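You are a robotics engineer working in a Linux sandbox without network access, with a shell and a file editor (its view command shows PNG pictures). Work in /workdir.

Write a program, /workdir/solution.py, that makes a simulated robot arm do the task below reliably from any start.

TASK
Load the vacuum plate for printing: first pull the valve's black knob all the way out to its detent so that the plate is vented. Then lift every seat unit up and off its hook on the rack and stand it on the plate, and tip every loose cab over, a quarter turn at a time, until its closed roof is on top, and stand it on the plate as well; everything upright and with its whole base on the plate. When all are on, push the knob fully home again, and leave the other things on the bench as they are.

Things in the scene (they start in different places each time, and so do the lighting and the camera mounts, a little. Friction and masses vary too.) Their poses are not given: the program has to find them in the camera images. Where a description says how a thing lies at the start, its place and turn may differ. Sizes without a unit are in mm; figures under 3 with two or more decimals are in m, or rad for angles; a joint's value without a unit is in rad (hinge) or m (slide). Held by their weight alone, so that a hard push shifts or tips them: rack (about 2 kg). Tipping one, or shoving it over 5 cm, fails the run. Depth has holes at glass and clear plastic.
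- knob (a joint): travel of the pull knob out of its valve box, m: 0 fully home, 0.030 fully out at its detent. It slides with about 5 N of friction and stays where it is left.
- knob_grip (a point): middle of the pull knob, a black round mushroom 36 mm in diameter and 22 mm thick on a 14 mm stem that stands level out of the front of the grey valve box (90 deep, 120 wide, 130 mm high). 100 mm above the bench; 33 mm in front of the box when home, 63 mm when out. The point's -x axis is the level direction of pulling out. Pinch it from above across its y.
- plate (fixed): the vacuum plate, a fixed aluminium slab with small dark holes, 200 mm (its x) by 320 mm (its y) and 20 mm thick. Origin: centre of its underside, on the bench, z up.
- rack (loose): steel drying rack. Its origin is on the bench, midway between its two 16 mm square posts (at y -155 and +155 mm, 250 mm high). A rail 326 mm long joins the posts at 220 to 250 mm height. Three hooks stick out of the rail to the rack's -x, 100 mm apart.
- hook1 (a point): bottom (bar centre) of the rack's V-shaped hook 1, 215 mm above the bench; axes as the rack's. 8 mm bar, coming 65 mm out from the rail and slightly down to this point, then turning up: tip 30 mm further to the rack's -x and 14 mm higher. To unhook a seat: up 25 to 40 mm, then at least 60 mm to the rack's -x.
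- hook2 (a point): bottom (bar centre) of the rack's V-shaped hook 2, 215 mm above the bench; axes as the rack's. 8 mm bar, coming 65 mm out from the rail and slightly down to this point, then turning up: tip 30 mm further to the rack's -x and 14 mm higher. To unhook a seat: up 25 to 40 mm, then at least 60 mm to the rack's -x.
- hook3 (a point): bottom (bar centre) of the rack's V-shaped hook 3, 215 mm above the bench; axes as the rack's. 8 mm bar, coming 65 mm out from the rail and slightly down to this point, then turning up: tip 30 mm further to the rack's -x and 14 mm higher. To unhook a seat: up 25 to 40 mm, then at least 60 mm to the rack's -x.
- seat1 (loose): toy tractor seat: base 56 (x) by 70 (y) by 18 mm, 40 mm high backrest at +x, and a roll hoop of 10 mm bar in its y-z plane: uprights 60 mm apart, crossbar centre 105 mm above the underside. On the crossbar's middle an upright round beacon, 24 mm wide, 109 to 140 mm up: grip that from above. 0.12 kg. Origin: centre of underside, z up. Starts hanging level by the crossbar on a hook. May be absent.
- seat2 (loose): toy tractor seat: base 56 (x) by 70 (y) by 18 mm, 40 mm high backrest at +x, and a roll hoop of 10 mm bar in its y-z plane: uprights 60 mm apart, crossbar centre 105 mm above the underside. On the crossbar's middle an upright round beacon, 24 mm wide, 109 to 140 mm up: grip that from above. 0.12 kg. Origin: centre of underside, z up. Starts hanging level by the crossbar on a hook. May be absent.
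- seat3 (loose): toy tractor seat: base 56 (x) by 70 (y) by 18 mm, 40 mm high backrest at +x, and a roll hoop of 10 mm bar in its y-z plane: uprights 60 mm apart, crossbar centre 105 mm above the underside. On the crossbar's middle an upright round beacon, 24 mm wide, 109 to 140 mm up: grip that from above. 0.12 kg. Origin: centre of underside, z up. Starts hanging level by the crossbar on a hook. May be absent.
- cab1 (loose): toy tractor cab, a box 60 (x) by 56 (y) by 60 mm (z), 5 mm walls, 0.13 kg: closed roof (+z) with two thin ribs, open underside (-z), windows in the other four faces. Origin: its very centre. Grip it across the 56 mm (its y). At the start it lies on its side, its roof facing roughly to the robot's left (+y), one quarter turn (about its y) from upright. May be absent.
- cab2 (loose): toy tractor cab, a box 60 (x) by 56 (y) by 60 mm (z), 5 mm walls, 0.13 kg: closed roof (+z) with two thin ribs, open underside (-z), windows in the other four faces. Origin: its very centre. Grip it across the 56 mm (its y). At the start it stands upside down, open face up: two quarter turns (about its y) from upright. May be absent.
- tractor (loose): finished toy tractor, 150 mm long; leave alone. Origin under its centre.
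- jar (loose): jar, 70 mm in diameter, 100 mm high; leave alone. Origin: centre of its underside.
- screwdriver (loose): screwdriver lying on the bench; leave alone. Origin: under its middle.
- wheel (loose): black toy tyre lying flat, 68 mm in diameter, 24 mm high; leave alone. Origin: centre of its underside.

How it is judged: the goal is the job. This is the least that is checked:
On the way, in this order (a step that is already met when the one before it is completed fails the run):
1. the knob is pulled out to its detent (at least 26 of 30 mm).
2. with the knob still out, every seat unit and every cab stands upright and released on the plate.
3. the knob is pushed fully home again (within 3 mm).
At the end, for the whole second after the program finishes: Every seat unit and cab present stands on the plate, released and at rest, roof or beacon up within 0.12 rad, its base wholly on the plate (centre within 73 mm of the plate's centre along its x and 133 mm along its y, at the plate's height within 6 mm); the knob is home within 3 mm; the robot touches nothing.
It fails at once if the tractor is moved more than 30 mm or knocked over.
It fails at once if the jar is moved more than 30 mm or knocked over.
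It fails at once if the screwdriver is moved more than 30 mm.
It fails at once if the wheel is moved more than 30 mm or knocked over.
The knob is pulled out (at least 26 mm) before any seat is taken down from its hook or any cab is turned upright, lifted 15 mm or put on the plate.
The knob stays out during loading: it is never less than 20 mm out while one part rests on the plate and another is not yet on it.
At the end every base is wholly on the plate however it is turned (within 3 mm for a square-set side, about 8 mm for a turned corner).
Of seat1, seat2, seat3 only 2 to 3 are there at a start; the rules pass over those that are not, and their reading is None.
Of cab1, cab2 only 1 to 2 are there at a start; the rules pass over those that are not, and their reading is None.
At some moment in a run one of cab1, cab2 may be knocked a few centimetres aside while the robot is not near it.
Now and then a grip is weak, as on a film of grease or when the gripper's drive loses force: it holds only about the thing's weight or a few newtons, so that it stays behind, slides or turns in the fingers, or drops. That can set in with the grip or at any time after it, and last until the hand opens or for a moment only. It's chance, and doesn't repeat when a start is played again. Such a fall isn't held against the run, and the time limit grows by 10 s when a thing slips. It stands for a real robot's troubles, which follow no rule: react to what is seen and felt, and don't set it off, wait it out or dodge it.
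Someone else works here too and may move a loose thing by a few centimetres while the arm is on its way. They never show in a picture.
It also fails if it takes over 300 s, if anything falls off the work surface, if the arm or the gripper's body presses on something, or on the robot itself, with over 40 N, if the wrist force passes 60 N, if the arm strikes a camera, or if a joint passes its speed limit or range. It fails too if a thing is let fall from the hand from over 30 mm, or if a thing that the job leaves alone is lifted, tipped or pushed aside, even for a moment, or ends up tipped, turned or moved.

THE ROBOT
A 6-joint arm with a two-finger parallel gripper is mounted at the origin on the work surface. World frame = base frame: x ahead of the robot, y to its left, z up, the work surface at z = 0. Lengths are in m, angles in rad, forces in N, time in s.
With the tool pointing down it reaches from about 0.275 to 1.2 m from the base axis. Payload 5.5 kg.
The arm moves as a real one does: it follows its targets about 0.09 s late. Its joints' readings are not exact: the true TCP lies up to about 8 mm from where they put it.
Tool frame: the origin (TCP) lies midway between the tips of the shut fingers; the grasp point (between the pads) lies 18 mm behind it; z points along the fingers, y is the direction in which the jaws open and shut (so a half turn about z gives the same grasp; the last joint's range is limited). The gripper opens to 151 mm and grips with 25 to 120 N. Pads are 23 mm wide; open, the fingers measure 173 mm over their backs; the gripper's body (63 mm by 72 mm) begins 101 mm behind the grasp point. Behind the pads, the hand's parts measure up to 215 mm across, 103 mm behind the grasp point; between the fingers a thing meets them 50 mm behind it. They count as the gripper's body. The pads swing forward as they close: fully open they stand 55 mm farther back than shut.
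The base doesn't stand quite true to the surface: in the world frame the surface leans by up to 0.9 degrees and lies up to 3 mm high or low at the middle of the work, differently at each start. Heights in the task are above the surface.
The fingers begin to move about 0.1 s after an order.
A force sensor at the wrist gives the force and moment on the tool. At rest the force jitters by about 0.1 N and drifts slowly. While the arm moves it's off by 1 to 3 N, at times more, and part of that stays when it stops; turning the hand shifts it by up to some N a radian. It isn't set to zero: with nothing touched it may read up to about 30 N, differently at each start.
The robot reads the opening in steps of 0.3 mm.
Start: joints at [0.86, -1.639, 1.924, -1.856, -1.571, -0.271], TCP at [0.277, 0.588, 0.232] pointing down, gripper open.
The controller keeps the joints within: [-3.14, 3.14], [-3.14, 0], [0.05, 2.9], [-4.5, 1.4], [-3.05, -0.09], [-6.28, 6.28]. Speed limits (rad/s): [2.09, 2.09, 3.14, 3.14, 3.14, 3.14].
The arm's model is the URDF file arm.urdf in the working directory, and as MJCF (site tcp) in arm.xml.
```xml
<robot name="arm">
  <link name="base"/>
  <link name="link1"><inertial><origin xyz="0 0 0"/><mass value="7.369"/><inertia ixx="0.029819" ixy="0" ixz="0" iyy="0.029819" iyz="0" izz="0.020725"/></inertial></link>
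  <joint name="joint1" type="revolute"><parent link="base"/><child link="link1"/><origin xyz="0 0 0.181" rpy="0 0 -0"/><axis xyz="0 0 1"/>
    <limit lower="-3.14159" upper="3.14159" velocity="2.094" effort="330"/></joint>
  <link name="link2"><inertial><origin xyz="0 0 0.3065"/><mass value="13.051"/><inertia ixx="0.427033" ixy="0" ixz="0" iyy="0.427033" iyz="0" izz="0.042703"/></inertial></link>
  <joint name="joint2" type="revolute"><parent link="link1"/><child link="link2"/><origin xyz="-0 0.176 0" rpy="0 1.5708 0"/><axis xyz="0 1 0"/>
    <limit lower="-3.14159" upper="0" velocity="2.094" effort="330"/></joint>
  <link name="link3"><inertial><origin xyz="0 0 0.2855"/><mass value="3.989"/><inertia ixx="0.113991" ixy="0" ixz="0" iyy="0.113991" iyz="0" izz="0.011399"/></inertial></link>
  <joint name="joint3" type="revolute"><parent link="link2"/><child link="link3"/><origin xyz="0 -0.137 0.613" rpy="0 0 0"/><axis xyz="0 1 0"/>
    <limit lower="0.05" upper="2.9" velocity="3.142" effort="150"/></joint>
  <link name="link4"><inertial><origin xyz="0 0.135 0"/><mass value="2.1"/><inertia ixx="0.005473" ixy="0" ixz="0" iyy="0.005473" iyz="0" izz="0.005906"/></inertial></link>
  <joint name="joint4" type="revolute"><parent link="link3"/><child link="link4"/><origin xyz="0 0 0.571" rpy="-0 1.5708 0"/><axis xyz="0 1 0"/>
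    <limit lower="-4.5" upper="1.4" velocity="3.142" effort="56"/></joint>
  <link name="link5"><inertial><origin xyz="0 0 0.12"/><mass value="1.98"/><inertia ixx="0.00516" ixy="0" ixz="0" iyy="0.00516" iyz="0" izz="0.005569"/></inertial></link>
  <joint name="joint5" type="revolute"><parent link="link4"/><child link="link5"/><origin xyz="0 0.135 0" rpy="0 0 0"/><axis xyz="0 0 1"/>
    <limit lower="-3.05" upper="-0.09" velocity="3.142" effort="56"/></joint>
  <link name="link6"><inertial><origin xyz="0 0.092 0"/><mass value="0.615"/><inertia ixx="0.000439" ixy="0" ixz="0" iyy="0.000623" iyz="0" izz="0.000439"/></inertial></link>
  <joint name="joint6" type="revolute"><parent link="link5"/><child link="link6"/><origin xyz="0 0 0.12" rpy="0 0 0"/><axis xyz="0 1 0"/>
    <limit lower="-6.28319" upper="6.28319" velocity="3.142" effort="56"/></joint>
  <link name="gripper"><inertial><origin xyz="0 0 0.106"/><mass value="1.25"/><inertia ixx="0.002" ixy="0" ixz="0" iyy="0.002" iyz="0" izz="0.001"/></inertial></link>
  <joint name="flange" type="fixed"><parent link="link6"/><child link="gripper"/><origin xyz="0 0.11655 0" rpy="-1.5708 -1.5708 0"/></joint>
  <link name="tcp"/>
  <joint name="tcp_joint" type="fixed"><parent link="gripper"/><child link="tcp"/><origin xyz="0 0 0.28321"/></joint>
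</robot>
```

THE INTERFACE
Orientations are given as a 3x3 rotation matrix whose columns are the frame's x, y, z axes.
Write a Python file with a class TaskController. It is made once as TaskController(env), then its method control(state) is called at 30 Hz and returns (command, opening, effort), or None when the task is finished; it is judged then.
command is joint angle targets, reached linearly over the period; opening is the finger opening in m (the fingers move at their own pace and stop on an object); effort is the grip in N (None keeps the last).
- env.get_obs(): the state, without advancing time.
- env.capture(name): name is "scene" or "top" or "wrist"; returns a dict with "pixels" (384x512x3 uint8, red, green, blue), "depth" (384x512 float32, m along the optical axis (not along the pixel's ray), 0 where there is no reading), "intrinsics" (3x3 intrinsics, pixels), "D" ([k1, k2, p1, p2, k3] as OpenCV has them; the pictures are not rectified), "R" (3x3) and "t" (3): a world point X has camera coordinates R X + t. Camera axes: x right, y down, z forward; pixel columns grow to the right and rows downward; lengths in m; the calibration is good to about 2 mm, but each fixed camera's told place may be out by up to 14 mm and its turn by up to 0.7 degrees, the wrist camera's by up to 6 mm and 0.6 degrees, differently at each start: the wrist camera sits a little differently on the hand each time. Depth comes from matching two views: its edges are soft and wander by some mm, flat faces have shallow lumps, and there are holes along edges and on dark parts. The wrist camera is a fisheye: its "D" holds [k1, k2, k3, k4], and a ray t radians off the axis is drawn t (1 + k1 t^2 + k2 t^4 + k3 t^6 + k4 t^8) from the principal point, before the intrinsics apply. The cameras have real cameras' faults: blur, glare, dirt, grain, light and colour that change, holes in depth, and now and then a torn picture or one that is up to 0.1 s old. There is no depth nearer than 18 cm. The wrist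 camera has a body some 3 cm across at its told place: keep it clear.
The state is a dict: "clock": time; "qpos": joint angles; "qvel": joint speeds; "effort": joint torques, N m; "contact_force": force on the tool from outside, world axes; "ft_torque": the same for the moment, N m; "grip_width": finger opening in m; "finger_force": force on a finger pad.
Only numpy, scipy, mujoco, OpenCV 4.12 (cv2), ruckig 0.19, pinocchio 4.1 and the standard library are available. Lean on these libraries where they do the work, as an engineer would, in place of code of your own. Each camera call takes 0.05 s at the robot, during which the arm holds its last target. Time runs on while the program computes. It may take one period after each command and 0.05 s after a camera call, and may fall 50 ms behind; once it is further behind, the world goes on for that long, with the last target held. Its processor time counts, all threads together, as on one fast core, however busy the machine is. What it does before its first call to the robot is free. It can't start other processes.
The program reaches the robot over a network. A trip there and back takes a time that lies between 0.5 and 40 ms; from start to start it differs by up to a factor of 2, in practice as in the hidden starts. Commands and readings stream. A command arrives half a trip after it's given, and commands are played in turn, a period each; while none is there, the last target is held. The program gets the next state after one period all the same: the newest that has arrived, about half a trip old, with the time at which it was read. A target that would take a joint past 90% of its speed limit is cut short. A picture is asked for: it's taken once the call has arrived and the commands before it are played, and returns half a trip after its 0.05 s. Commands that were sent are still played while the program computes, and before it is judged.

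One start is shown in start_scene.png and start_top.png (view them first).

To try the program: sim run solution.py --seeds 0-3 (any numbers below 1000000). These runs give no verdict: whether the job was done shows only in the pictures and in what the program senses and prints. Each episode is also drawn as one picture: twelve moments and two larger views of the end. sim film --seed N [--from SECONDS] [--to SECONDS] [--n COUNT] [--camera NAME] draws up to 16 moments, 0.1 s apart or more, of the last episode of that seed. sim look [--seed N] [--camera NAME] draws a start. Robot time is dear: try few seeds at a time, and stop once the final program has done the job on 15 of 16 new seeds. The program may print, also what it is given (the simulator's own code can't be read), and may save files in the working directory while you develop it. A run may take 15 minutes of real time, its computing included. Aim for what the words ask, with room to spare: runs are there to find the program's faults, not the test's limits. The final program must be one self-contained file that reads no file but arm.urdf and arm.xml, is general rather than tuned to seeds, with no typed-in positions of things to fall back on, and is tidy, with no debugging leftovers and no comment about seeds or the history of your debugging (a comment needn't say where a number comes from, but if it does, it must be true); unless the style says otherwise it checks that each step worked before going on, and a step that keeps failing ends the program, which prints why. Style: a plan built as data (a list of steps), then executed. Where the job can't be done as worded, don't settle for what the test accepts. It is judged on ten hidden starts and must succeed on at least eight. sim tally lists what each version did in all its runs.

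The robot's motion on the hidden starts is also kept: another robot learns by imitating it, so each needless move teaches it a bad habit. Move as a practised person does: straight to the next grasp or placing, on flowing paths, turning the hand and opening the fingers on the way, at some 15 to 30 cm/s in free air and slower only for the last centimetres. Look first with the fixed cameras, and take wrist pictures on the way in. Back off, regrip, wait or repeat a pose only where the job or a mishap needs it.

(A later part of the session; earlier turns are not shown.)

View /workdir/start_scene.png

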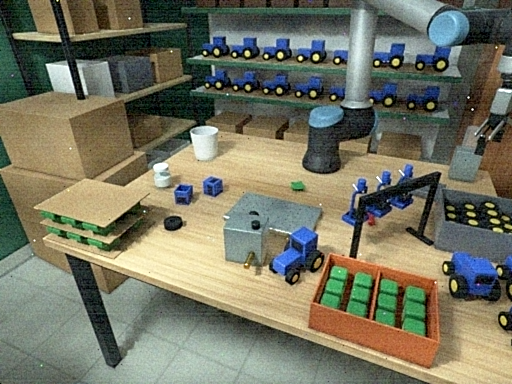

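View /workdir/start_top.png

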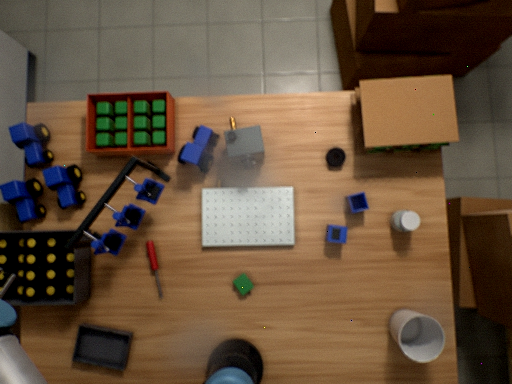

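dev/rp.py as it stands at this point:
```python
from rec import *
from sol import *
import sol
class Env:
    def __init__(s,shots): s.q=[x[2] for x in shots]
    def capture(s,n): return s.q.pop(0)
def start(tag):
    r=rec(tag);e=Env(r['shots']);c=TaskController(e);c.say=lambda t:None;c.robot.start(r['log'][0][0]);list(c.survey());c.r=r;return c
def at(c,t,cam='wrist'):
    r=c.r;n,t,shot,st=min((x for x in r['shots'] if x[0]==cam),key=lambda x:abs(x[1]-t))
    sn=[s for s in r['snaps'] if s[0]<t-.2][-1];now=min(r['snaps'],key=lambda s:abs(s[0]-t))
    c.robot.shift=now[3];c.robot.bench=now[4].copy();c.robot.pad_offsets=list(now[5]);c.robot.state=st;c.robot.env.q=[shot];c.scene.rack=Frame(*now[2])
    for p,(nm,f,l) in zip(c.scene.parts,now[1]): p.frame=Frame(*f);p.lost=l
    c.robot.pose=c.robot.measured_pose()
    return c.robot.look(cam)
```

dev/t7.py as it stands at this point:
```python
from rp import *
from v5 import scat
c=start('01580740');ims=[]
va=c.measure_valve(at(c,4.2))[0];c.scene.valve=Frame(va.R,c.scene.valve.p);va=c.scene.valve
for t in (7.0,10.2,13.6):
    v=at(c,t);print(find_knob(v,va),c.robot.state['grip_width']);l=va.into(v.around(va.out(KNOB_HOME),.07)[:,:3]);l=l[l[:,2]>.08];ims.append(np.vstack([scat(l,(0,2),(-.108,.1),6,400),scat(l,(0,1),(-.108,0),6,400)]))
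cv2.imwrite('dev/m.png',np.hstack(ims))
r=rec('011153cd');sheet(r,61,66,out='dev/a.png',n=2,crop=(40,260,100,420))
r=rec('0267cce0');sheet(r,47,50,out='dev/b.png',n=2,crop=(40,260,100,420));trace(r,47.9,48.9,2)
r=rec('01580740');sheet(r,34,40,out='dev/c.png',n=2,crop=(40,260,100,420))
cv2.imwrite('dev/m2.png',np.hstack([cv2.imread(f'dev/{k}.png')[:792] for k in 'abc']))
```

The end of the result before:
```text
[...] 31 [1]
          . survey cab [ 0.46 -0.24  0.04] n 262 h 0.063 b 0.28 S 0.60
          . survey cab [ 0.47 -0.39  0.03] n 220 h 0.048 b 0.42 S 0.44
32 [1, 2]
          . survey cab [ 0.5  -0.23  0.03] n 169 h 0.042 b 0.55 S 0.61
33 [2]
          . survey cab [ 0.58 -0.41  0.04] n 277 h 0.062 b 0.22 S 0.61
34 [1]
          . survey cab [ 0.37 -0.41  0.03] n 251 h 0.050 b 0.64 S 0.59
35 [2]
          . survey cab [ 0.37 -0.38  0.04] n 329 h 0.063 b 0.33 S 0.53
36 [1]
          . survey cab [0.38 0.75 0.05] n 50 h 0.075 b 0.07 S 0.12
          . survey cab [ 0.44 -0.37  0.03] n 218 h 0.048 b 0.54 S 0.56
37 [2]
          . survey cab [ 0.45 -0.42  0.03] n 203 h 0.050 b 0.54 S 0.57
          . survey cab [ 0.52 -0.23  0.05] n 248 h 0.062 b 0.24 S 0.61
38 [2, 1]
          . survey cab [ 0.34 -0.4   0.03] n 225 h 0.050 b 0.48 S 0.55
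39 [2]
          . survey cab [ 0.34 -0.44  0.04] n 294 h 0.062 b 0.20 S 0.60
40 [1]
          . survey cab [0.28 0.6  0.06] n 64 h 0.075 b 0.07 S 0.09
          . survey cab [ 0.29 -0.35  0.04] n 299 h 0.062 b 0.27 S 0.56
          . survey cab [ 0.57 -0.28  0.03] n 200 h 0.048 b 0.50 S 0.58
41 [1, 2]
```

```bash
cd /workdir; cat > dev/t7.py <<'E'
from rp import *
np.set_printoptions(precision=3,suppress=True,linewidth=200)
c=start('03fddaed');v=at(c,29.3);sc=c.scene;sc.knob_travel=.03
p=[p for p in sc.parts if p.turns==1 and p.shape is CAB][0]
p.frame=sc.locate(v,p,.4) or p.frame
c.robot.pose=c.r['log'][-1][1];print(c.robot.pose,p.frame.p)
g=choose_grasp(sc,p,c.robot.pose);print(g)
cl=sc.surroundings();o=sol.lay_path
def lp(*a):
    P=o(*a);Q=P[::12];print(cl(Q,hand_spheres(.08)).round(3),'\n   w',wrist_of(Q)[3].round(2));return P
sol.lay_path=lp
c.leave=[.02*UP]
try: c.head_for(g.pose,-hand_frame(g.pose).R[:,2]*g.standoff,g.opening)
except Mishap as m: print(m)
E
python3 dev/t7.py | head -12; python3 dev/t3.py $(seq 16 39) | cut -c1-200 > dev/t3.txt; grep -E "MISHAP|NO GR|False" dev/t3.txt | grep -v "45.\] T"; cat dev/t3.txt | head -150
```

```text
[ 0.431 -0.066  0.138 -1.618  0.679] [ 0.423 -0.159  0.03 ]
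Grasp(pose=array([ 0.424, -0.158,  0.029,  0.378, -0.785]), width=0.056, opening=0.08, standoff=0.095)
[ 0.089  0.097  0.09   0.084  0.079  0.077  0.076  0.001 -0.021  0.011  0.041  0.043  0.028  0.016  0.011  0.011  0.011] 
   w [ 0.26  0.26  0.26  0.26  0.24  0.17  0.08  0.   -0.02  0.01  0.04  0.04  0.04  0.04  0.04  0.03  0.02]
[ 0.089  0.097  0.09   0.086  0.083  0.082  0.082  0.026 -0.017 -0.001  0.031  0.044  0.037  0.021  0.012  0.011  0.011] 
   w [ 0.26  0.26  0.26  0.26  0.24  0.19  0.11  0.03 -0.02 -0.    0.03  0.04  0.04  0.04  0.05  0.04  0.02]
[ 0.089  0.105  0.098  0.094  0.092  0.093  0.094  0.04  -0.012 -0.007  0.022  0.042  0.042  0.025  0.013  0.011  0.011] 
   w [ 0.26  0.26  0.26  0.26  0.24  0.2   0.12  0.04 -0.01 -0.01  0.02  0.04  0.04  0.04  0.05  0.04  0.02]
[ 0.089  0.107  0.117  0.114  0.112  0.113  0.113  0.056 -0.004 -0.013  0.012  0.037  0.044  0.03   0.014  0.011  0.011] 
   w [ 0.26  0.26  0.26  0.26  0.25  0.2   0.14  0.06 -0.   -0.01  0.01  0.04  0.04  0.04  0.04  0.04  0.02]
[ 0.089  0.109  0.132  0.172  0.178  0.181  0.153  0.077  0.011 -0.015 -0.001  0.026  0.043  0.039  0.019  0.011  0.011] 
   w [ 0.26  0.26  0.26  0.27  0.25  0.21  0.15  0.08  0.01 -0.01 -0.    0.03  0.04  0.04  0.04  0.04  0.02]
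    seat 3 ms 3 5 142 14 [65.  0.] 0.024 0.048 T 2.4 z 0.34 -> [ 0.163 -0.375  0.   ] [65.  0.] T 1.7 z 0.29 False
    seat 3 ms 7 5 81 14 [65.  0.] 0.024 0.048 T 1.4 z 0.23 -> [ 0.162 -0.377  0.   ] [65.  0.] T 1.3 z 0.22 False
    cab 2 ms 146 7 12 10 [ 81. -17.] 0.056 0.08 T 2.1 z 0.14 -> [-0.045  0.231  0.   ] [ 81. -17.] T 1.4 z 0.12 False
16 1.55 0.04 0.06 T 4.6 zmax 0.29 knob on plate [0.004 0.257] 14303 [('pick', 'cab 1'), ('pick', 'cab 2'), ('pick', 'cab 2'), ('pick', 'seat 1'), ('pick', 'seat 2'), ('pick', 'seat 3')]
    cab 1 ms 11 14 23 48 [-157.  -45.] 0.056 0.08 T 2.7 z 0.12 -> [-0.045 -0.008  0.02 ] [-180.   45.] T 2.7 z 0.14 True
    cab 2 ms 13 25 29 11 [-191.  -45.] 0.056 0.08 T 3.5 z 0.16 -> [0.228 0.305 0.   ] [-168.   45.] T 2.5 z 0.12 False
    cab 2 ms 4 7 9 15 [-168.  -45.] 0.056 0.08 T 2.8 z 0.11 -> [0.   0.08 0.02] [-180.   45.] T 2.7 z 0.14 True
    seat 1 ms 4 15 7 13 [-85.   0.] 0.024 0.048 T 3.0 z 0.34 -> [ 0.045 -0.008  0.02 ] [-90.   0.] T 1.8 z 0.29 True
    seat 2 ms 4 5 7 12 [-86.   0.] 0.024 0.048 T 2.1 z 0.34 -> [-0.045 -0.095  0.02 ] [-90.   0.] T 2.1 z 0.29 True
    seat 3 ms 3 6 6 11 [-80.   0.] 0.024 0.048 T 2.3 z 0.34 -> [ 0.045 -0.095  0.02 ] [-90.   0.] T 2.1 z 0.29 True
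17 0.86 0.13 0.08 T 4.7 zmax 0.29 knob on plate [ 0.152 -0.128] 13747 [('pick', 'cab 2'), ('pick', 'cab 2'), ('pick', 'cab 1'), ('pick', 'seat 1'), ('pick', 'seat 2'), ('pick', 'seat 3')]
    cab 2 ms 17 46 13 13 [-105.  -45.] 0.056 0.08 T 2.2 z 0.14 -> [ 0.026 -0.261  0.   ] [-82.  45.] T 2.4 z 0.12 False
    cab 2 ms 4 8 8 18 [-82. -45.] 0.056 0.08 T 2.7 z 0.11 -> [0.045 0.008 0.02 ] [-88.  45.] T 2.6 z 0.14 True
    cab 1 ms 4 9 10 15 [-177.  -45.] 0.056 0.08 T 3.2 z 0.12 -> [-0.   -0.08  0.02] [-88.  45.] T 2.8 z 0.14 True
    seat 1 ms 4 9 7 16 [-114.    0.] 0.024 0.048 T 2.7 z 0.34 -> [-0.045  0.008  0.02 ] [-88.   0.] T 2.0 z 0.29 True
    seat 2 ms 4 6 7 16 [-111.    0.] 0.024 0.048 T 2.3 z 0.34 -> [0.045 0.095 0.02 ] [-88.   0.] T 2.0 z 0.29 True
    seat 3 ms 4 6 6 14 [-108.    0.] 0.024 0.048 T 2.2 z 0.34 -> [-0.045  0.095  0.02 ] [-88.   0.] T 2.1 z 0.29 True
18 1.21 0.05 0.06 T 4.0 zmax 0.29 knob on plate [-0.15   0.129] 14092 [('pick', 'cab 1'), ('pick', 'cab 1'), ('pick', 'seat 1'), ('pick', 'seat 2'), ('pick', 'seat 3')]
    cab 1 ms 34 52 16 19 [ 25. -45.] 0.056 0.08 T 2.2 z 0.12 -> [-0.073  0.279  0.   ] [ 2. 45.] T 2.4 z 0.12 False
    cab 1 ms 7 14 16 104 [  2. -45.] 0.056 0.08 T 2.8 z 0.11 -> [-0.045 -0.008  0.02 ] [-1. 45.] T 2.9 z 0.16 True
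    seat 1 ms 7 13 5 14 [72.  0.] 0.024 0.048 T 2.9 z 0.34 -> [ 0.045 -0.008  0.02 ] [89.  0.] T 2.2 z 0.29 True
    seat 2 ms 3 12 12 35 [61.  0.] 0.024 0.048 T 2.4 z 0.34 -> [-0.    -0.095  0.02 ] [89.  0.] T 1.9 z 0.29 True
    seat 3 ms 7 12 28 102 [69.  0.] 0.024 0.048 T 2.2 z 0.34 -> [0.025 0.066 0.02 ] [89.  0.] T 3.1 z 0.32 True
19 0.86 0.03 0.05 T 4.0 zmax 0.30 knob on plate [-0.168 -0.011] 14534 [('pick', 'cab 1'), ('pick', 'cab 1'), ('pick', 'seat 1'), ('pick', 'seat 2')]
    cab 1 ms 17 19 30 32 [ 10. -45.] 0.056 0.08 T 2.5 z 0.12 -> [-0.052  0.287  0.   ] [10. 45.] T 2.3 z 0.12 False
    cab 1 ms 15 18 31 32 [ 10. -45.] 0.056 0.08 T 2.7 z 0.11 -> [0.   0.08 0.02] [88. 45.] T 2.7 z 0.14 True
    seat 1 ms 3 21 6 13 [91.  0.] 0.024 0.048 T 2.9 z 0.34 -> [-0.    -0.008  0.02 ] [88.  0.] T 2.2 z 0.29 True
    seat 2 ms 3 5 5 14 [94.  0.] 0.024 0.048 T 2.5 z 0.34 -> [-0.    -0.095  0.02 ] [88.  0.] T 2.1 z 0.29 True
20 0.83 0.02 0.05 T 4.1 zmax 0.29 knob on plate [-0.142 -0.003] 13858 [('pick', 'cab 2'), ('pick', 'cab 1'), ('pick', 'cab 1'), ('pick', 'seat 1'), ('pick', 'seat 2')]
    cab 2 ms 11 25 34 34 [-129.  -45.] 0.056 0.08 T 3.0 z 0.14 -> [ 0.045 -0.008  0.02 ] [-92.  45.] T 2.8 z 0.14 True
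    cab 1 ms 13 23 23 9 [-147.  -45.] 0.056 0.08 T 3.0 z 0.12 -> [0.139 0.366 0.   ] [-170.   45.] T 2.4 z 0.12 False
    cab 1 ms 3 6 8 8 [-170.  -45.] 0.056 0.08 T 2.7 z 0.11 -> [-0.    0.08  0.02] [-92.  45.] T 2.9 z 0.14 True
    seat 1 ms 3 7 6 13 [-99.   0.] 0.024 0.048 T 2.9 z 0.34 -> [-0.045 -0.008  0.02 ] [-92.   0.] T 2.1 z 0.29 True
    seat 2 ms 3 5 5 13 [-95.   0.] 0.024 0.048 T 2.6 z 0.34 -> [-0.    -0.095  0.02 ] [-92.   0.] T 2.2 z 0.29 True
21 1.38 0.13 0.10 T 4.4 zmax 0.29 knob on plate [-0.196  0.138] 13967 [('pick', 'cab 2'), ('pick', 'cab 2'), ('pick', 'cab 1'), ('pick', 'seat 1'), ('pick', 'seat 2'), ('pick', 'seat 3')]
    cab 2 ms 11 22 14 18 [-84. -45.] 0.056 0.08 T 2.4 z 0.14 -> [-0.169  0.368  0.   ] [-84.  45.] T 2.3 z 0.12 False
    cab 2 ms 8 14 17 154 [-84. -45.] 0.056 0.08 T 2.7 z 0.11 -> [-0.045 -0.008  0.02 ] [-93.  45.] T 3.3 z 0.16 True
    cab 1 ms 28 18 8 10 [-70. -34.] 0.056 0.08 T 2.8 z 0.13 -> [0.   0.08 0.02] [-93.  56.] T 2.6 z 0.14 True
    seat 1 ms 3 7 5 20 [-94.   0.] 0.024 0.048 T 2.9 z 0.34 -> [ 0.045 -0.008  0.02 ] [-93.   0.] T 2.1 z 0.29 True
    seat 2 ms 4 10 9 25 [-96.   0.] 0.024 0.048 T 2.3 z 0.34 -> [-0.045 -0.095  0.02 ] [-93.   0.] T 1.9 z 0.29 True
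    seat 3 ms 5 8 8 20 [-97.   0.] 0.024 0.048 T 2.2 z 0.34 -> [ 0.045 -0.095  0.02 ] [-93.   0.] T 2.0 z 0.29 True
22 0.98 0.16 0.06 T 4.5 zmax 0.29 knob on plate [-0.176  0.126] 13916 [('pick', 'cab 2'), ('pick', 'cab 2'), ('pick', 'cab 1'), ('pick', 'seat 1'), ('pick', 'seat 2'), ('pick', 'seat 3')]
    cab 2 ms 15 48 37 11 [ 28. -45.] 0.056 0.08 T 2.6 z 0.14 -> [-0.075  0.281  0.   ] [ 5. 45.] T 2.4 z 0.12 False
    cab 2 ms 3 7 7 16 [  5. -45.] 0.056 0.08 T 2.7 z 0.11 -> [-0.045 -0.008  0.02 ] [ 0. 45.] T 2.6 z 0.14 True
    cab 1 ms 3 8 7 12 [-84. -45.] 0.056 0.08 T 3.1 z 0.12 -> [0.   0.08 0.02] [-90.  45.] T 2.6 z 0.14 True
    seat 1 ms 3 13 6 15 [-114.    0.] 0.024 0.048 T 2.7 z 0.34 -> [ 0.045 -0.008  0.02 ] [-90.   0.] T 2.1 z 0.29 True
    seat 2 ms 3 6 6 17 [-118.    0.] 0.024 0.048 T 2.4 z 0.34 -> [-0.045 -0.095  0.02 ] [-90.   0.] T 2.2 z 0.29 True
    seat 3 ms 3 5 6 15 [-116.    0.] 0.024 0.048 T 2.4 z 0.34 -> [ 0.045 -0.095  0.02 ] [-90.   0.] T 2.4 z 0.29 True
23 0.87 0.02 0.05 T 4.1 zmax 0.30 knob on plate [-0.239  0.048] 14424 [('pick', 'cab 1'), ('pick', 'cab 1'), ('pick', 'cab 2'), ('pick', 'seat 1'), ('pick', 'seat 2')]
    cab 1 ms 13 23 13 24 [ 20. -45.] 0.056 0.08 T 2.7 z 0.12 -> [0.001 0.238 0.   ] [20. 45.] T 2.4 z 0.12 False
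    cab 1 ms 11 14 22 37 [ 20. -45.] 0.056 0.08 T 2.9 z 0.11 -> [-0.045 -0.008  0.02 ] [-2. 45.] T 2.7 z 0.14 True
    cab 2 ms 3 7 6 8 [-112.  -43.] 0.056 0.08 T 3.2 z 0.12 -> [0.   0.08 0.02] [-92.  42.] T 2.6 z 0.14 True
    seat 1 ms 3 12 6 14 [-78.   0.] 0.024 0.048 T 2.6 z 0.34 -> [ 0.045 -0.008  0.02 ] [-92.   0.] T 1.8 z 0.29 True
    seat 2 ms 3 5 6 13 [-81.   0.] 0.024 0.048 T 2.1 z 0.34 -> [ 0.    -0.095  0.02 ] [-92.   0.] T 1.9 z 0.29 True
24 0.72 0.02 0.02 T 4.0 zmax 0.29 knob on plate [ 0.191 -0.158] 14272 [('pick', 'cab 1'), ('pick', 'cab 1'), ('pick', 'seat 2'), ('pick', 'seat 1'), ('pick', 'seat 3')]
    cab 1 ms 13 36 14 25 [ 51. -45.] 0.056 0.08 T 2.9 z 0.14 -> [ 0.041 -0.38   0.   ] [51. 45.] T 2.3 z 0.12 False
    cab 1 ms 12 24 23 37 [ 51. -45.] 0.056 0.08 T 2.7 z 0.11 -> [-0.   -0.1   0.02] [94. 45.] T 2.8 z 0.14 True
    seat 2 ms 12 13 7 14 [57.  0.] 0.024 0.048 T 2.7 z 0.34 -> [ 0.045 -0.025  0.02 ] [94.  0.] T 2.0 z 0.29 True
    seat 1 ms 4 6 6 40 [66.  0.] 0.024 0.048 T 2.0 z 0.34 -> [-0.045 -0.025  0.02 ] [94.  0.] T 2.6 z 0.32 True
    seat 3 ms 3 6 6 13 [56.  0.] 0.024 0.048 T 2.4 z 0.34 -> [-0.    0.05  0.02] [94.  0.] T 2.0 z 0.29 True
25 0.73 0.01 0.02 T 4.2 zmax 0.29 knob on plate [-0.12 -0.03] 14396 [('pick', 'cab 1'), ('pick', 'cab 1'), ('pick', 'seat 1'), ('pick', 'seat 2'), ('pick', 'seat 3')]
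    cab 1 ms 4 10 5 10 [ 10. -45.] 0.056 0.08 T 2.8 z 0.14 -> [-0.049  0.24   0.   ] [10. 45.] T 2.3 z 0.12 False
    cab 1 ms 3 6 8 10 [ 10. -45.] 0.056 0.08 T 2.7 z 0.11 -> [-0.    0.08  0.02] [89. 45.] T 2.6 z 0.14 True
    seat 1 ms 3 6 8 14 [66.  0.] 0.024 0.048 T 2.8 z 0.34 -> [ 0.045 -0.008  0.02 ] [89.  0.] T 2.2 z 0.29 True
    seat 2 ms 3 5 8 16 [69.  0.] 0.024 0.048 T 2.5 z 0.34 -> [ 0.    -0.095  0.02 ] [89.  0.] T 2.1 z 0.29 True
    seat 3 ms 3 5 142 14 [65.  0.] 0.024 0.048 T 2.4 z 0.34 -> [ 0.163 -0.375  0.   ] [65.  0.] T 1.7 z 0.29 False
    seat 3 ms 7 5 81 14 [65.  0.] 0.024 0.048 T 1.4 z 0.23 -> [ 0.162 -0.377  0.   ] [65.  0.] T 1.3 z 0.22 False
26 0.77 0.02 0.06 T 4.2 zmax 0.30 knob on plate [ 0.141 -0.15 ] 14028 [('pick', 'cab 1'), ('pick', 'seat 2'), ('pick', 'seat 1'), ('pick', 'seat 3')]
    cab 1 ms 24 36 24 24 [-26. -34.] 0.056 0.08 T 2.9 z 0.14 -> [-0.   -0.1   0.02] [-88.  56.] T 3.0 z 0.14 True
    seat 2 ms 3 24 6 12 [-84.   0.] 0.024 0.048 T 2.7 z 0.34 -> [ 0.045 -0.025  0.02 ] [-88.   0.] T 1.9 z 0.29 True
    seat 1 ms 3 5 5 32 [-95.   0.] 0.024 0.048 T 1.9 z 0.34 -> [-0.045 -0.025  0.02 ] [-88.   0.] T 2.5 z 0.32 True
    seat 3 ms 3 5 5 11 [-89.   0.] 0.024 0.048 T 2.1 z 0.34 -> [-0.    0.05  0.02] [-88.   0.] T 1.9 z 0.29 True
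27 0.87 0.01 0.05 T 4.4 zmax 0.30 knob on plate [ 0.121 -0.04 ] 14108 [('pick', 'cab 1'), ('pick', 'cab 1'), ('pick', 'seat 1'), ('pick', 'seat 2'), ('pick', 'seat 3')]
    cab 1 ms 20 26 23 26 [ 42. -45.] 0.056 0.08 T 2.7 z 0.14 -> [ 0.124 -0.256  0.   ] [20. 45.] T 2.4 z 0.12 False
    cab 1 ms 3 22 26 31 [ 20. -45.] 0.056 0.08 T 2.7 z 0.11 -> [ 0.   -0.08  0.02] [-91.  45.] T 2.9 z 0.14 True
    seat 1 ms 3 6 10 11 [-136.    0.] 0.024 0.048 T 2.7 z 0.34 -> [-0.045  0.008  0.02 ] [-181.    0.] T 2.2 z 0.29 True
    seat 2 ms 3 5 10 10 [-131.    0.] 0.024 0.048 T 2.5 z 0.34 -> [0.    0.095 0.02 ] [-91.   0.] T 2.3 z 0.29 True
    seat 3 ms 3 5 42 44 [-129.    0.] 0.024 0.048 T 2.4 z 0.34 -> [0.045 0.008 0.02 ] [-181.    0.] T 3.4 z 0.32 True
28 0.72 0.01 0.02 T 4.2 zmax 0.30 knob on plate [ 0.12  -0.285] 14520 [('pick', 'cab 1'), ('pick', 'seat 1'), ('pick', 'seat 2'), ('pick', 'seat 3')]
    cab 1 ms 11 14 13 35 [-82. -45.] 0.056 0.08 T 2.3 z 0.12 -> [-0.   -0.1   0.02] [-88.  45.] T 2.8 z 0.14 True
    seat 1 ms 11 22 24 26 [-138.    0.] 0.024 0.048 T 2.6 z 0.34 -> [ 0.045 -0.024  0.02 ] [-88.   0.] T 2.0 z 0.29 True
    seat 2 ms 3 13 21 22 [-131.    0.] 0.024 0.048 T 2.2 z 0.34 -> [-0.045 -0.024  0.02 ] [-88.   0.] T 2.2 z 0.29 True
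    seat 3 ms 3 5 9 14 [-135.    0.] 0.024 0.048 T 2.5 z 0.34 -> [-0.     0.052  0.02 ] [-88.   0.] T 2.3 z 0.29 True
29 0.79 0.02 0.08 T 4.2 zmax 0.30 knob on plate [0.149 0.038] 14633 [('pick', 'cab 1'), ('pick', 'cab 1'), ('pick', 'seat 1'), ('pick', 'seat 2'), ('pick', 'seat 3')]
    cab 1 ms 17 32 31 31 [  8. -45.] 0.056 0.08 T 2.7 z 0.12 -> [-0.087 -0.271  0.   ] [ 8. 45.] T 2.3 z 0.12 False
    cab 1 ms 16 22 27 33 [  8. -45.] 0.056 0.08 T 2.7 z 0.11 -> [-0.   -0.08  0.02] [ 4. 45.] T 2.6 z 0.14 True
    seat 1 ms 3 14 5 11 [55.  0.] 0.024 0.048 T 2.8 z 0.34 -> [0.045 0.008 0.02 ] [94.  0.] T 2.4 z 0.29 True
    seat 2 ms 3 6 5 11 [54.  0.] 0.024 0.048 T 2.5 z 0.34 -> [-0.045  0.008  0.02 ] [94.  0.] T 2.6 z 0.29 True
    seat 3 ms 4 6 6 16 [56.  0.] 0.024 0.048 T 2.8 z 0.34 -> [0.    0.095 0.02 ] [94.  0.] T 2.7 z 0.29 True
30 0.78 0.03 0.06 T 4.3 zmax 0.29 knob on plate [-0.138  0.003] 14285 [('pick', 'cab 2'), ('pick', 'cab 2'), ('pick', 'cab 1'), ('pick', 'seat 1'), ('pick', 'seat 2'), ('pick', 'seat 3')]
    cab 2 ms 12 46 14 34 [ 26. -45.] 0.056 0.08 T 2.8 z 0.14 -> [0.001 0.246 0.   ] [26. 45.] T 2.3 z 0.12 False
    cab 2 ms 12 23 18 18 [ 26. -45.] 0.056 0.08 T 2.7 z 0.11 -> [ 0.045 -0.008  0.02 ] [-93.  45.] T 3.0 z 0.14 True
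    cab 1 ms 3 8 6 10 [-101.  -45.] 0.056 0.08 T 2.9 z 0.12 -> [0.   0.08 0.02] [-93.  45.] T 2.7 z 0.14 True
    seat 1 ms 3 12 10 16 [-113.    0.] 0.024 0.048 T 2.7 z 0.34 -> [-0.045 -0.095  0.02 ] [-93.   0.] T 2.0 z 0.29 True
    seat 2 ms 3 6 9 60 [-120.    0.] 0.024 0.048 T 2.2 z 0.34 -> [-0.045 -0.008  0.02 ] [-183.    0.] T 3.1 z 0.32 True
    seat 3 ms 3 7 6 19 [-116.    0.] 0.024 0.048 T 2.8 z 0.34 -> [ 0.045 -0.095  0.02 ] [-93.   0.] T 2.4 z 0.29 True
31 1.11 0.03 0.05 T 4.5 zmax 0.29 knob on plate [0.038 0.288] 14716 [('pick', 'cab 1'), ('pick', 'seat 1'), ('pick', 'seat 2'), ('pick', 'seat 3')]
    cab 1 ms 27 20 25 164 [-62. -34.] 0.056 0.08 T 2.0 z 0.13 -> [-0.    0.08  0.02] [-4. 56.] T 2.6 z 0.14 True
    seat 1 ms 3 8 7 19 [-91.   0.] 0.024 0.048 T 2.9 z 0.34 -> [-0.045 -0.008  0.02 ] [-94.   0.] T 1.9 z 0.29 True
    seat 2 ms 3 5 5 9 [-90.   0.] 0.024 0.048 T 2.2 z 0.34 -> [ 0.045 -0.008  0.02 ] [-94.   0.] T 2.0 z 0.29 True
    seat 3 ms 3 5 6 13 [-93.   0.] 0.024 0.048 T 2.3 z 0.34 -> [ 0.    -0.095  0.02 ] [-94.   0.] T 2.2 z 0.29 True
32 0.92 0.10 0.03 T 4.0 zmax 0.29 knob on plate [-0.173  0.233] 14259 [('pick', 'cab 1'), ('pick', 'cab 2'), ('pick', 'cab 2'), ('pick', 'seat 2'), ('pick', 'seat 1')]
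    cab 1 ms 75 23 14 13 [133.  28.] 0.056 0.08 T 2.7 z 0.13 -> [-0.045  0.006  0.02 ] [ 91. -62.] T 2.8 z 0.14 True
    cab 2 ms 5 9 6 9 [ 84. -45.] 0.056 0.08 T 3.2 z 0.12 -> [-0.042  0.488  0.   ] [84. 45.] T 2.3 z 0.12 False
    cab 2 ms 3 7 13 12 [ 84. -45.] 0.056 0.08 T 2.7 z 0.11 -> [0.045 0.006 0.02 ] [ 1. 45.] T 3.3 z 0.14 True
    seat 2 ms 3 14 7 14 [80.  0.] 0.024 0.048 T 2.9 z 0.34 -> [-0.    -0.081  0.02 ] [91.  0.] T 1.7 z 0.29 True
    seat 1 ms 4 6 14 16 [81.  0.] 0.024 0.048 T 2.1 z 0.34 -> [-0.025  0.088  0.02 ] [91.  0.] T 2.1 z 0.29 True
33 0.75 0.02 0.05 T 4.4 zmax 0.30 knob on plate [-0.144  0.208] 14669 [('pick', 'cab 1'), ('pick', 'cab 1'), ('pick', 'seat 1'), ('pick', 'seat 2')]
    cab 1 ms 17 32 19 48 [-67. -45.] 0.056 0.08 T 2.3 z 0.12 -> [-0.006  0.261  0.   ] [-67.  45.] T 2.3 z 0.12 False
    cab 1 ms 16 19 29 48 [-67. -45.] 0.056 0.08 T 2.7 z 0.11 -> [0.   0.08 0.02] [-90.  45.] T 2.5 z 0.14 True
    seat 1 ms 3 8 6 16 [-69.   0.] 0.024 0.048 T 2.8 z 0.34 -> [-0.    -0.008  0.02 ] [-90.   0.] T 2.1 z 0.29 True
    seat 2 ms 3 5 6 14 [-69.   0.] 0.024 0.048 T 2.3 z 0.34 -> [-0.    -0.095  0.02 ] [-90.   0.] T 2.0 z 0.29 True
34 0.76 0.01 0.05 T 4.6 zmax 0.30 knob on plate [-0.177  0.039] 14547 [('pick', 'cab 1'), ('pick', 'seat 1'), ('pick', 'seat 2'), ('pick', 'seat 3')]
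    cab 1 ms 11 25 24 24 [-98. -45.] 0.056 0.08 T 2.4 z 0.14 -> [-0.045 -0.008  0.02 ] [-89.  45.] T 2.6 z 0.14 True
    seat 1 ms 11 22 23 27 [-116.    0.] 0.024 0.048 T 2.6 z 0.34 -> [-0.    -0.095  0.02 ] [-89.   0.] T 2.0 z 0.29 True
    seat 2 ms 6 6 114 40 [-122.    0.] 0.024 0.048 T 2.3 z 0.34 -> [-0.025  0.066  0.02 ] [-89.   0.] T 3.3 z 0.32 True
    seat 3 ms 3 5 117 45 [-118.    0.] 0.024 0.048 T 3.0 z 0.34 -> [ 0.025 -0.022  0.02 ] [1. 0.] T 3.6 z 0.32 True
35 0.71 0.01 0.05 T 3.9 zmax 0.29 knob on plate [-0.132  0.042] 14115 [('pick', 'cab 1'), ('pick', 'cab 1'), ('pick', 'seat 1'), ('pick', 'seat 2')]
    cab 1 ms 13 34 14 23 [115. -45.] 0.056 0.08 T 3.4 z 0.14 -> [0.053 0.406 0.   ] [92. 45.] T 2.4 z 0.12 False
    cab 1 ms 11 13 13 23 [ 92. -45.] 0.056 0.08 T 2.7 z 0.11 -> [-0.    0.08  0.02] [92. 45.] T 2.9 z 0.14 True
    seat 1 ms 11 23 9 13 [90.  0.] 0.024 0.048 T 2.9 z 0.34 -> [ 0.    -0.008  0.02 ] [92.  0.] T 2.2 z 0.29 True
    seat 2 ms 3 5 5 13 [86.  0.] 0.024 0.048 T 2.4 z 0.34 -> [-0.    -0.095  0.02 ] [92.  0.] T 2.0 z 0.29 True
36 0.70 0.01 0.02 T 4.2 zmax 0.29 knob on plate [-0.117  0.155] 14067 [('pick', 'cab 1'), ('pick', 'seat 1'), ('pick', 'seat 2')]
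    cab 1 ms 11 16 31 27 [10. 45.] 0.056 0.08 T 2.2 z 0.12 -> [0.   0.08 0.02] [-90. -45.] T 3.0 z 0.14 True
    seat 1 ms 11 27 13 37 [-101.    0.] 0.024 0.048 T 3.0 z 0.34 -> [ 0.    -0.008  0.02 ] [-90.   0.] T 2.1 z 0.29 True
    seat 2 ms 3 21 7 11 [-94.   0.] 0.024 0.048 T 2.6 z 0.34 -> [ 0.    -0.095  0.02 ] [-90.   0.] T 2.3 z 0.29 True
37 0.90 0.02 0.06 T 4.0 zmax 0.29 knob on plate [0.112 0.094] 14325 [('pick', 'cab 1'), ('pick', 'cab 1'), ('pick', 'seat 1'), ('pick', 'seat 2')]
    cab 1 ms 13 23 14 26 [-70. -45.] 0.056 0.08 T 2.5 z 0.12 -> [-0.099 -0.235  0.   ] [-70.  45.] T 2.3 z 0.12 False
    cab 1 ms 9 23 13 31 [-70. -45.] 0.056 0.08 T 2.7 z 0.11 -> [-0.   -0.08  0.02] [-88.  45.] T 2.5 z 0.14 True
    seat 1 ms 3 11 6 14 [-114.    0.] 0.024 0.048 T 3.2 z 0.34 -> [-0.     0.008  0.02 ] [-88.   0.] T 2.5 z 0.29 True
    seat 2 ms 4 6 6 18 [-118.    0.] 0.024 0.048 T 2.9 z 0.34 -> [0.    0.095 0.02 ] [-88.   0.] T 2.7 z 0.29 True
38 0.82 0.03 0.06 T 4.5 zmax 0.30 knob on plate [-0.199  0.208] 14149 [('pick', 'cab 2'), ('pick', 'cab 1'), ('pick', 'cab 1'), ('pick', 'seat 2'), ('pick', 'seat 3'), ('pick', 'seat 1')]
    cab 2 ms 146 7 12 10 [ 81. -17.] 0.056 0.08 T 2.1 z 0.14 -> [-0.045  0.231  0.   ] [ 81. -17.] T 1.4 z 0.12 False
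    cab 2 ms 4 9 8 19 [81. 45.] 0.056 0.08 T 2.4 z 0.11 -> [-0.045  0.011  0.02 ] [ 90. -45.] T 2.5 z 0.14 True
    cab 1 ms 5 10 7 8 [ 26. -45.] 0.056 0.08 T 3.0 z 0.12 -> [-0.009  0.422  0.   ] [26. 45.] T 2.3 z 0.12 False
    cab 1 ms 4 7 11 18 [ 26. -45.] 0.056 0.08 T 2.7 z 0.11 -> [0.045 0.011 0.02 ] [ 0. 45.] T 3.0 z 0.14 True
    seat 2 ms 4 15 7 11 [-84.   0.] 0.024 0.048 T 2.7 z 0.34 -> [-0.045 -0.076  0.02 ] [-90.   0.] T 1.6 z 0.29 True
    seat 3 ms 4 6 7 11 [-85.   0.] 0.024 0.048 T 1.9 z 0.34 -> [ 0.045 -0.076  0.02 ] [-90.   0.] T 1.6 z 0.29 True
    seat 1 ms 4 6 17 14 [-86.   0.] 0.024 0.048 T 2.1 z 0.34 -> [-0.025  0.088  0.02 ] [-90.   0.] T 2.1 z 0.29 True
39 0.89 0.03 0.05 T 4.4 zmax 0.31 knob on plate [-0.146  0.084] 14048 [('pick', 'cab 1'), ('pick', 'cab 1'), ('pick', 'seat 1'), ('pick', 'seat 2'), ('pick', 'seat 3')]
    cab 1 ms 32 31 32 32 [108. -45.] 0.056 0.08 T 2.9 z 0.12 -> [0.126 0.314 0.   ] [85. 45.] T 2.4 z 0.12 False
    cab 1 ms 16 31 18 30 [ 85. -45.] 0.056 0.08 T 2.7 z 0.11 -> [0.   0.08 0.02] [90. 45.] T 2.8 z 0.14 True
    seat 1 ms 4 8 6 17 [93.  0.] 0.024 0.048 T 3.0 z 0.34 -> [-0.045 -0.008  0.02 ] [90.  0.] T 2.3 z 0.29 True
    seat 2 ms 4 6 6 17 [91.  0.] 0.024 0.048 T 2.6 z 0.34 -> [ 0.045 -0.008  0.02 ] [90.  0.] T 2.4 z 0.29 True
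    seat 3 ms 4 6 6 18 [99.  0.] 0.024 0.048 T 2.7 z 0.34 -> [-0.    -0.095  0.02 ] [90.  0.] T 2.4 z 0.29 True
```

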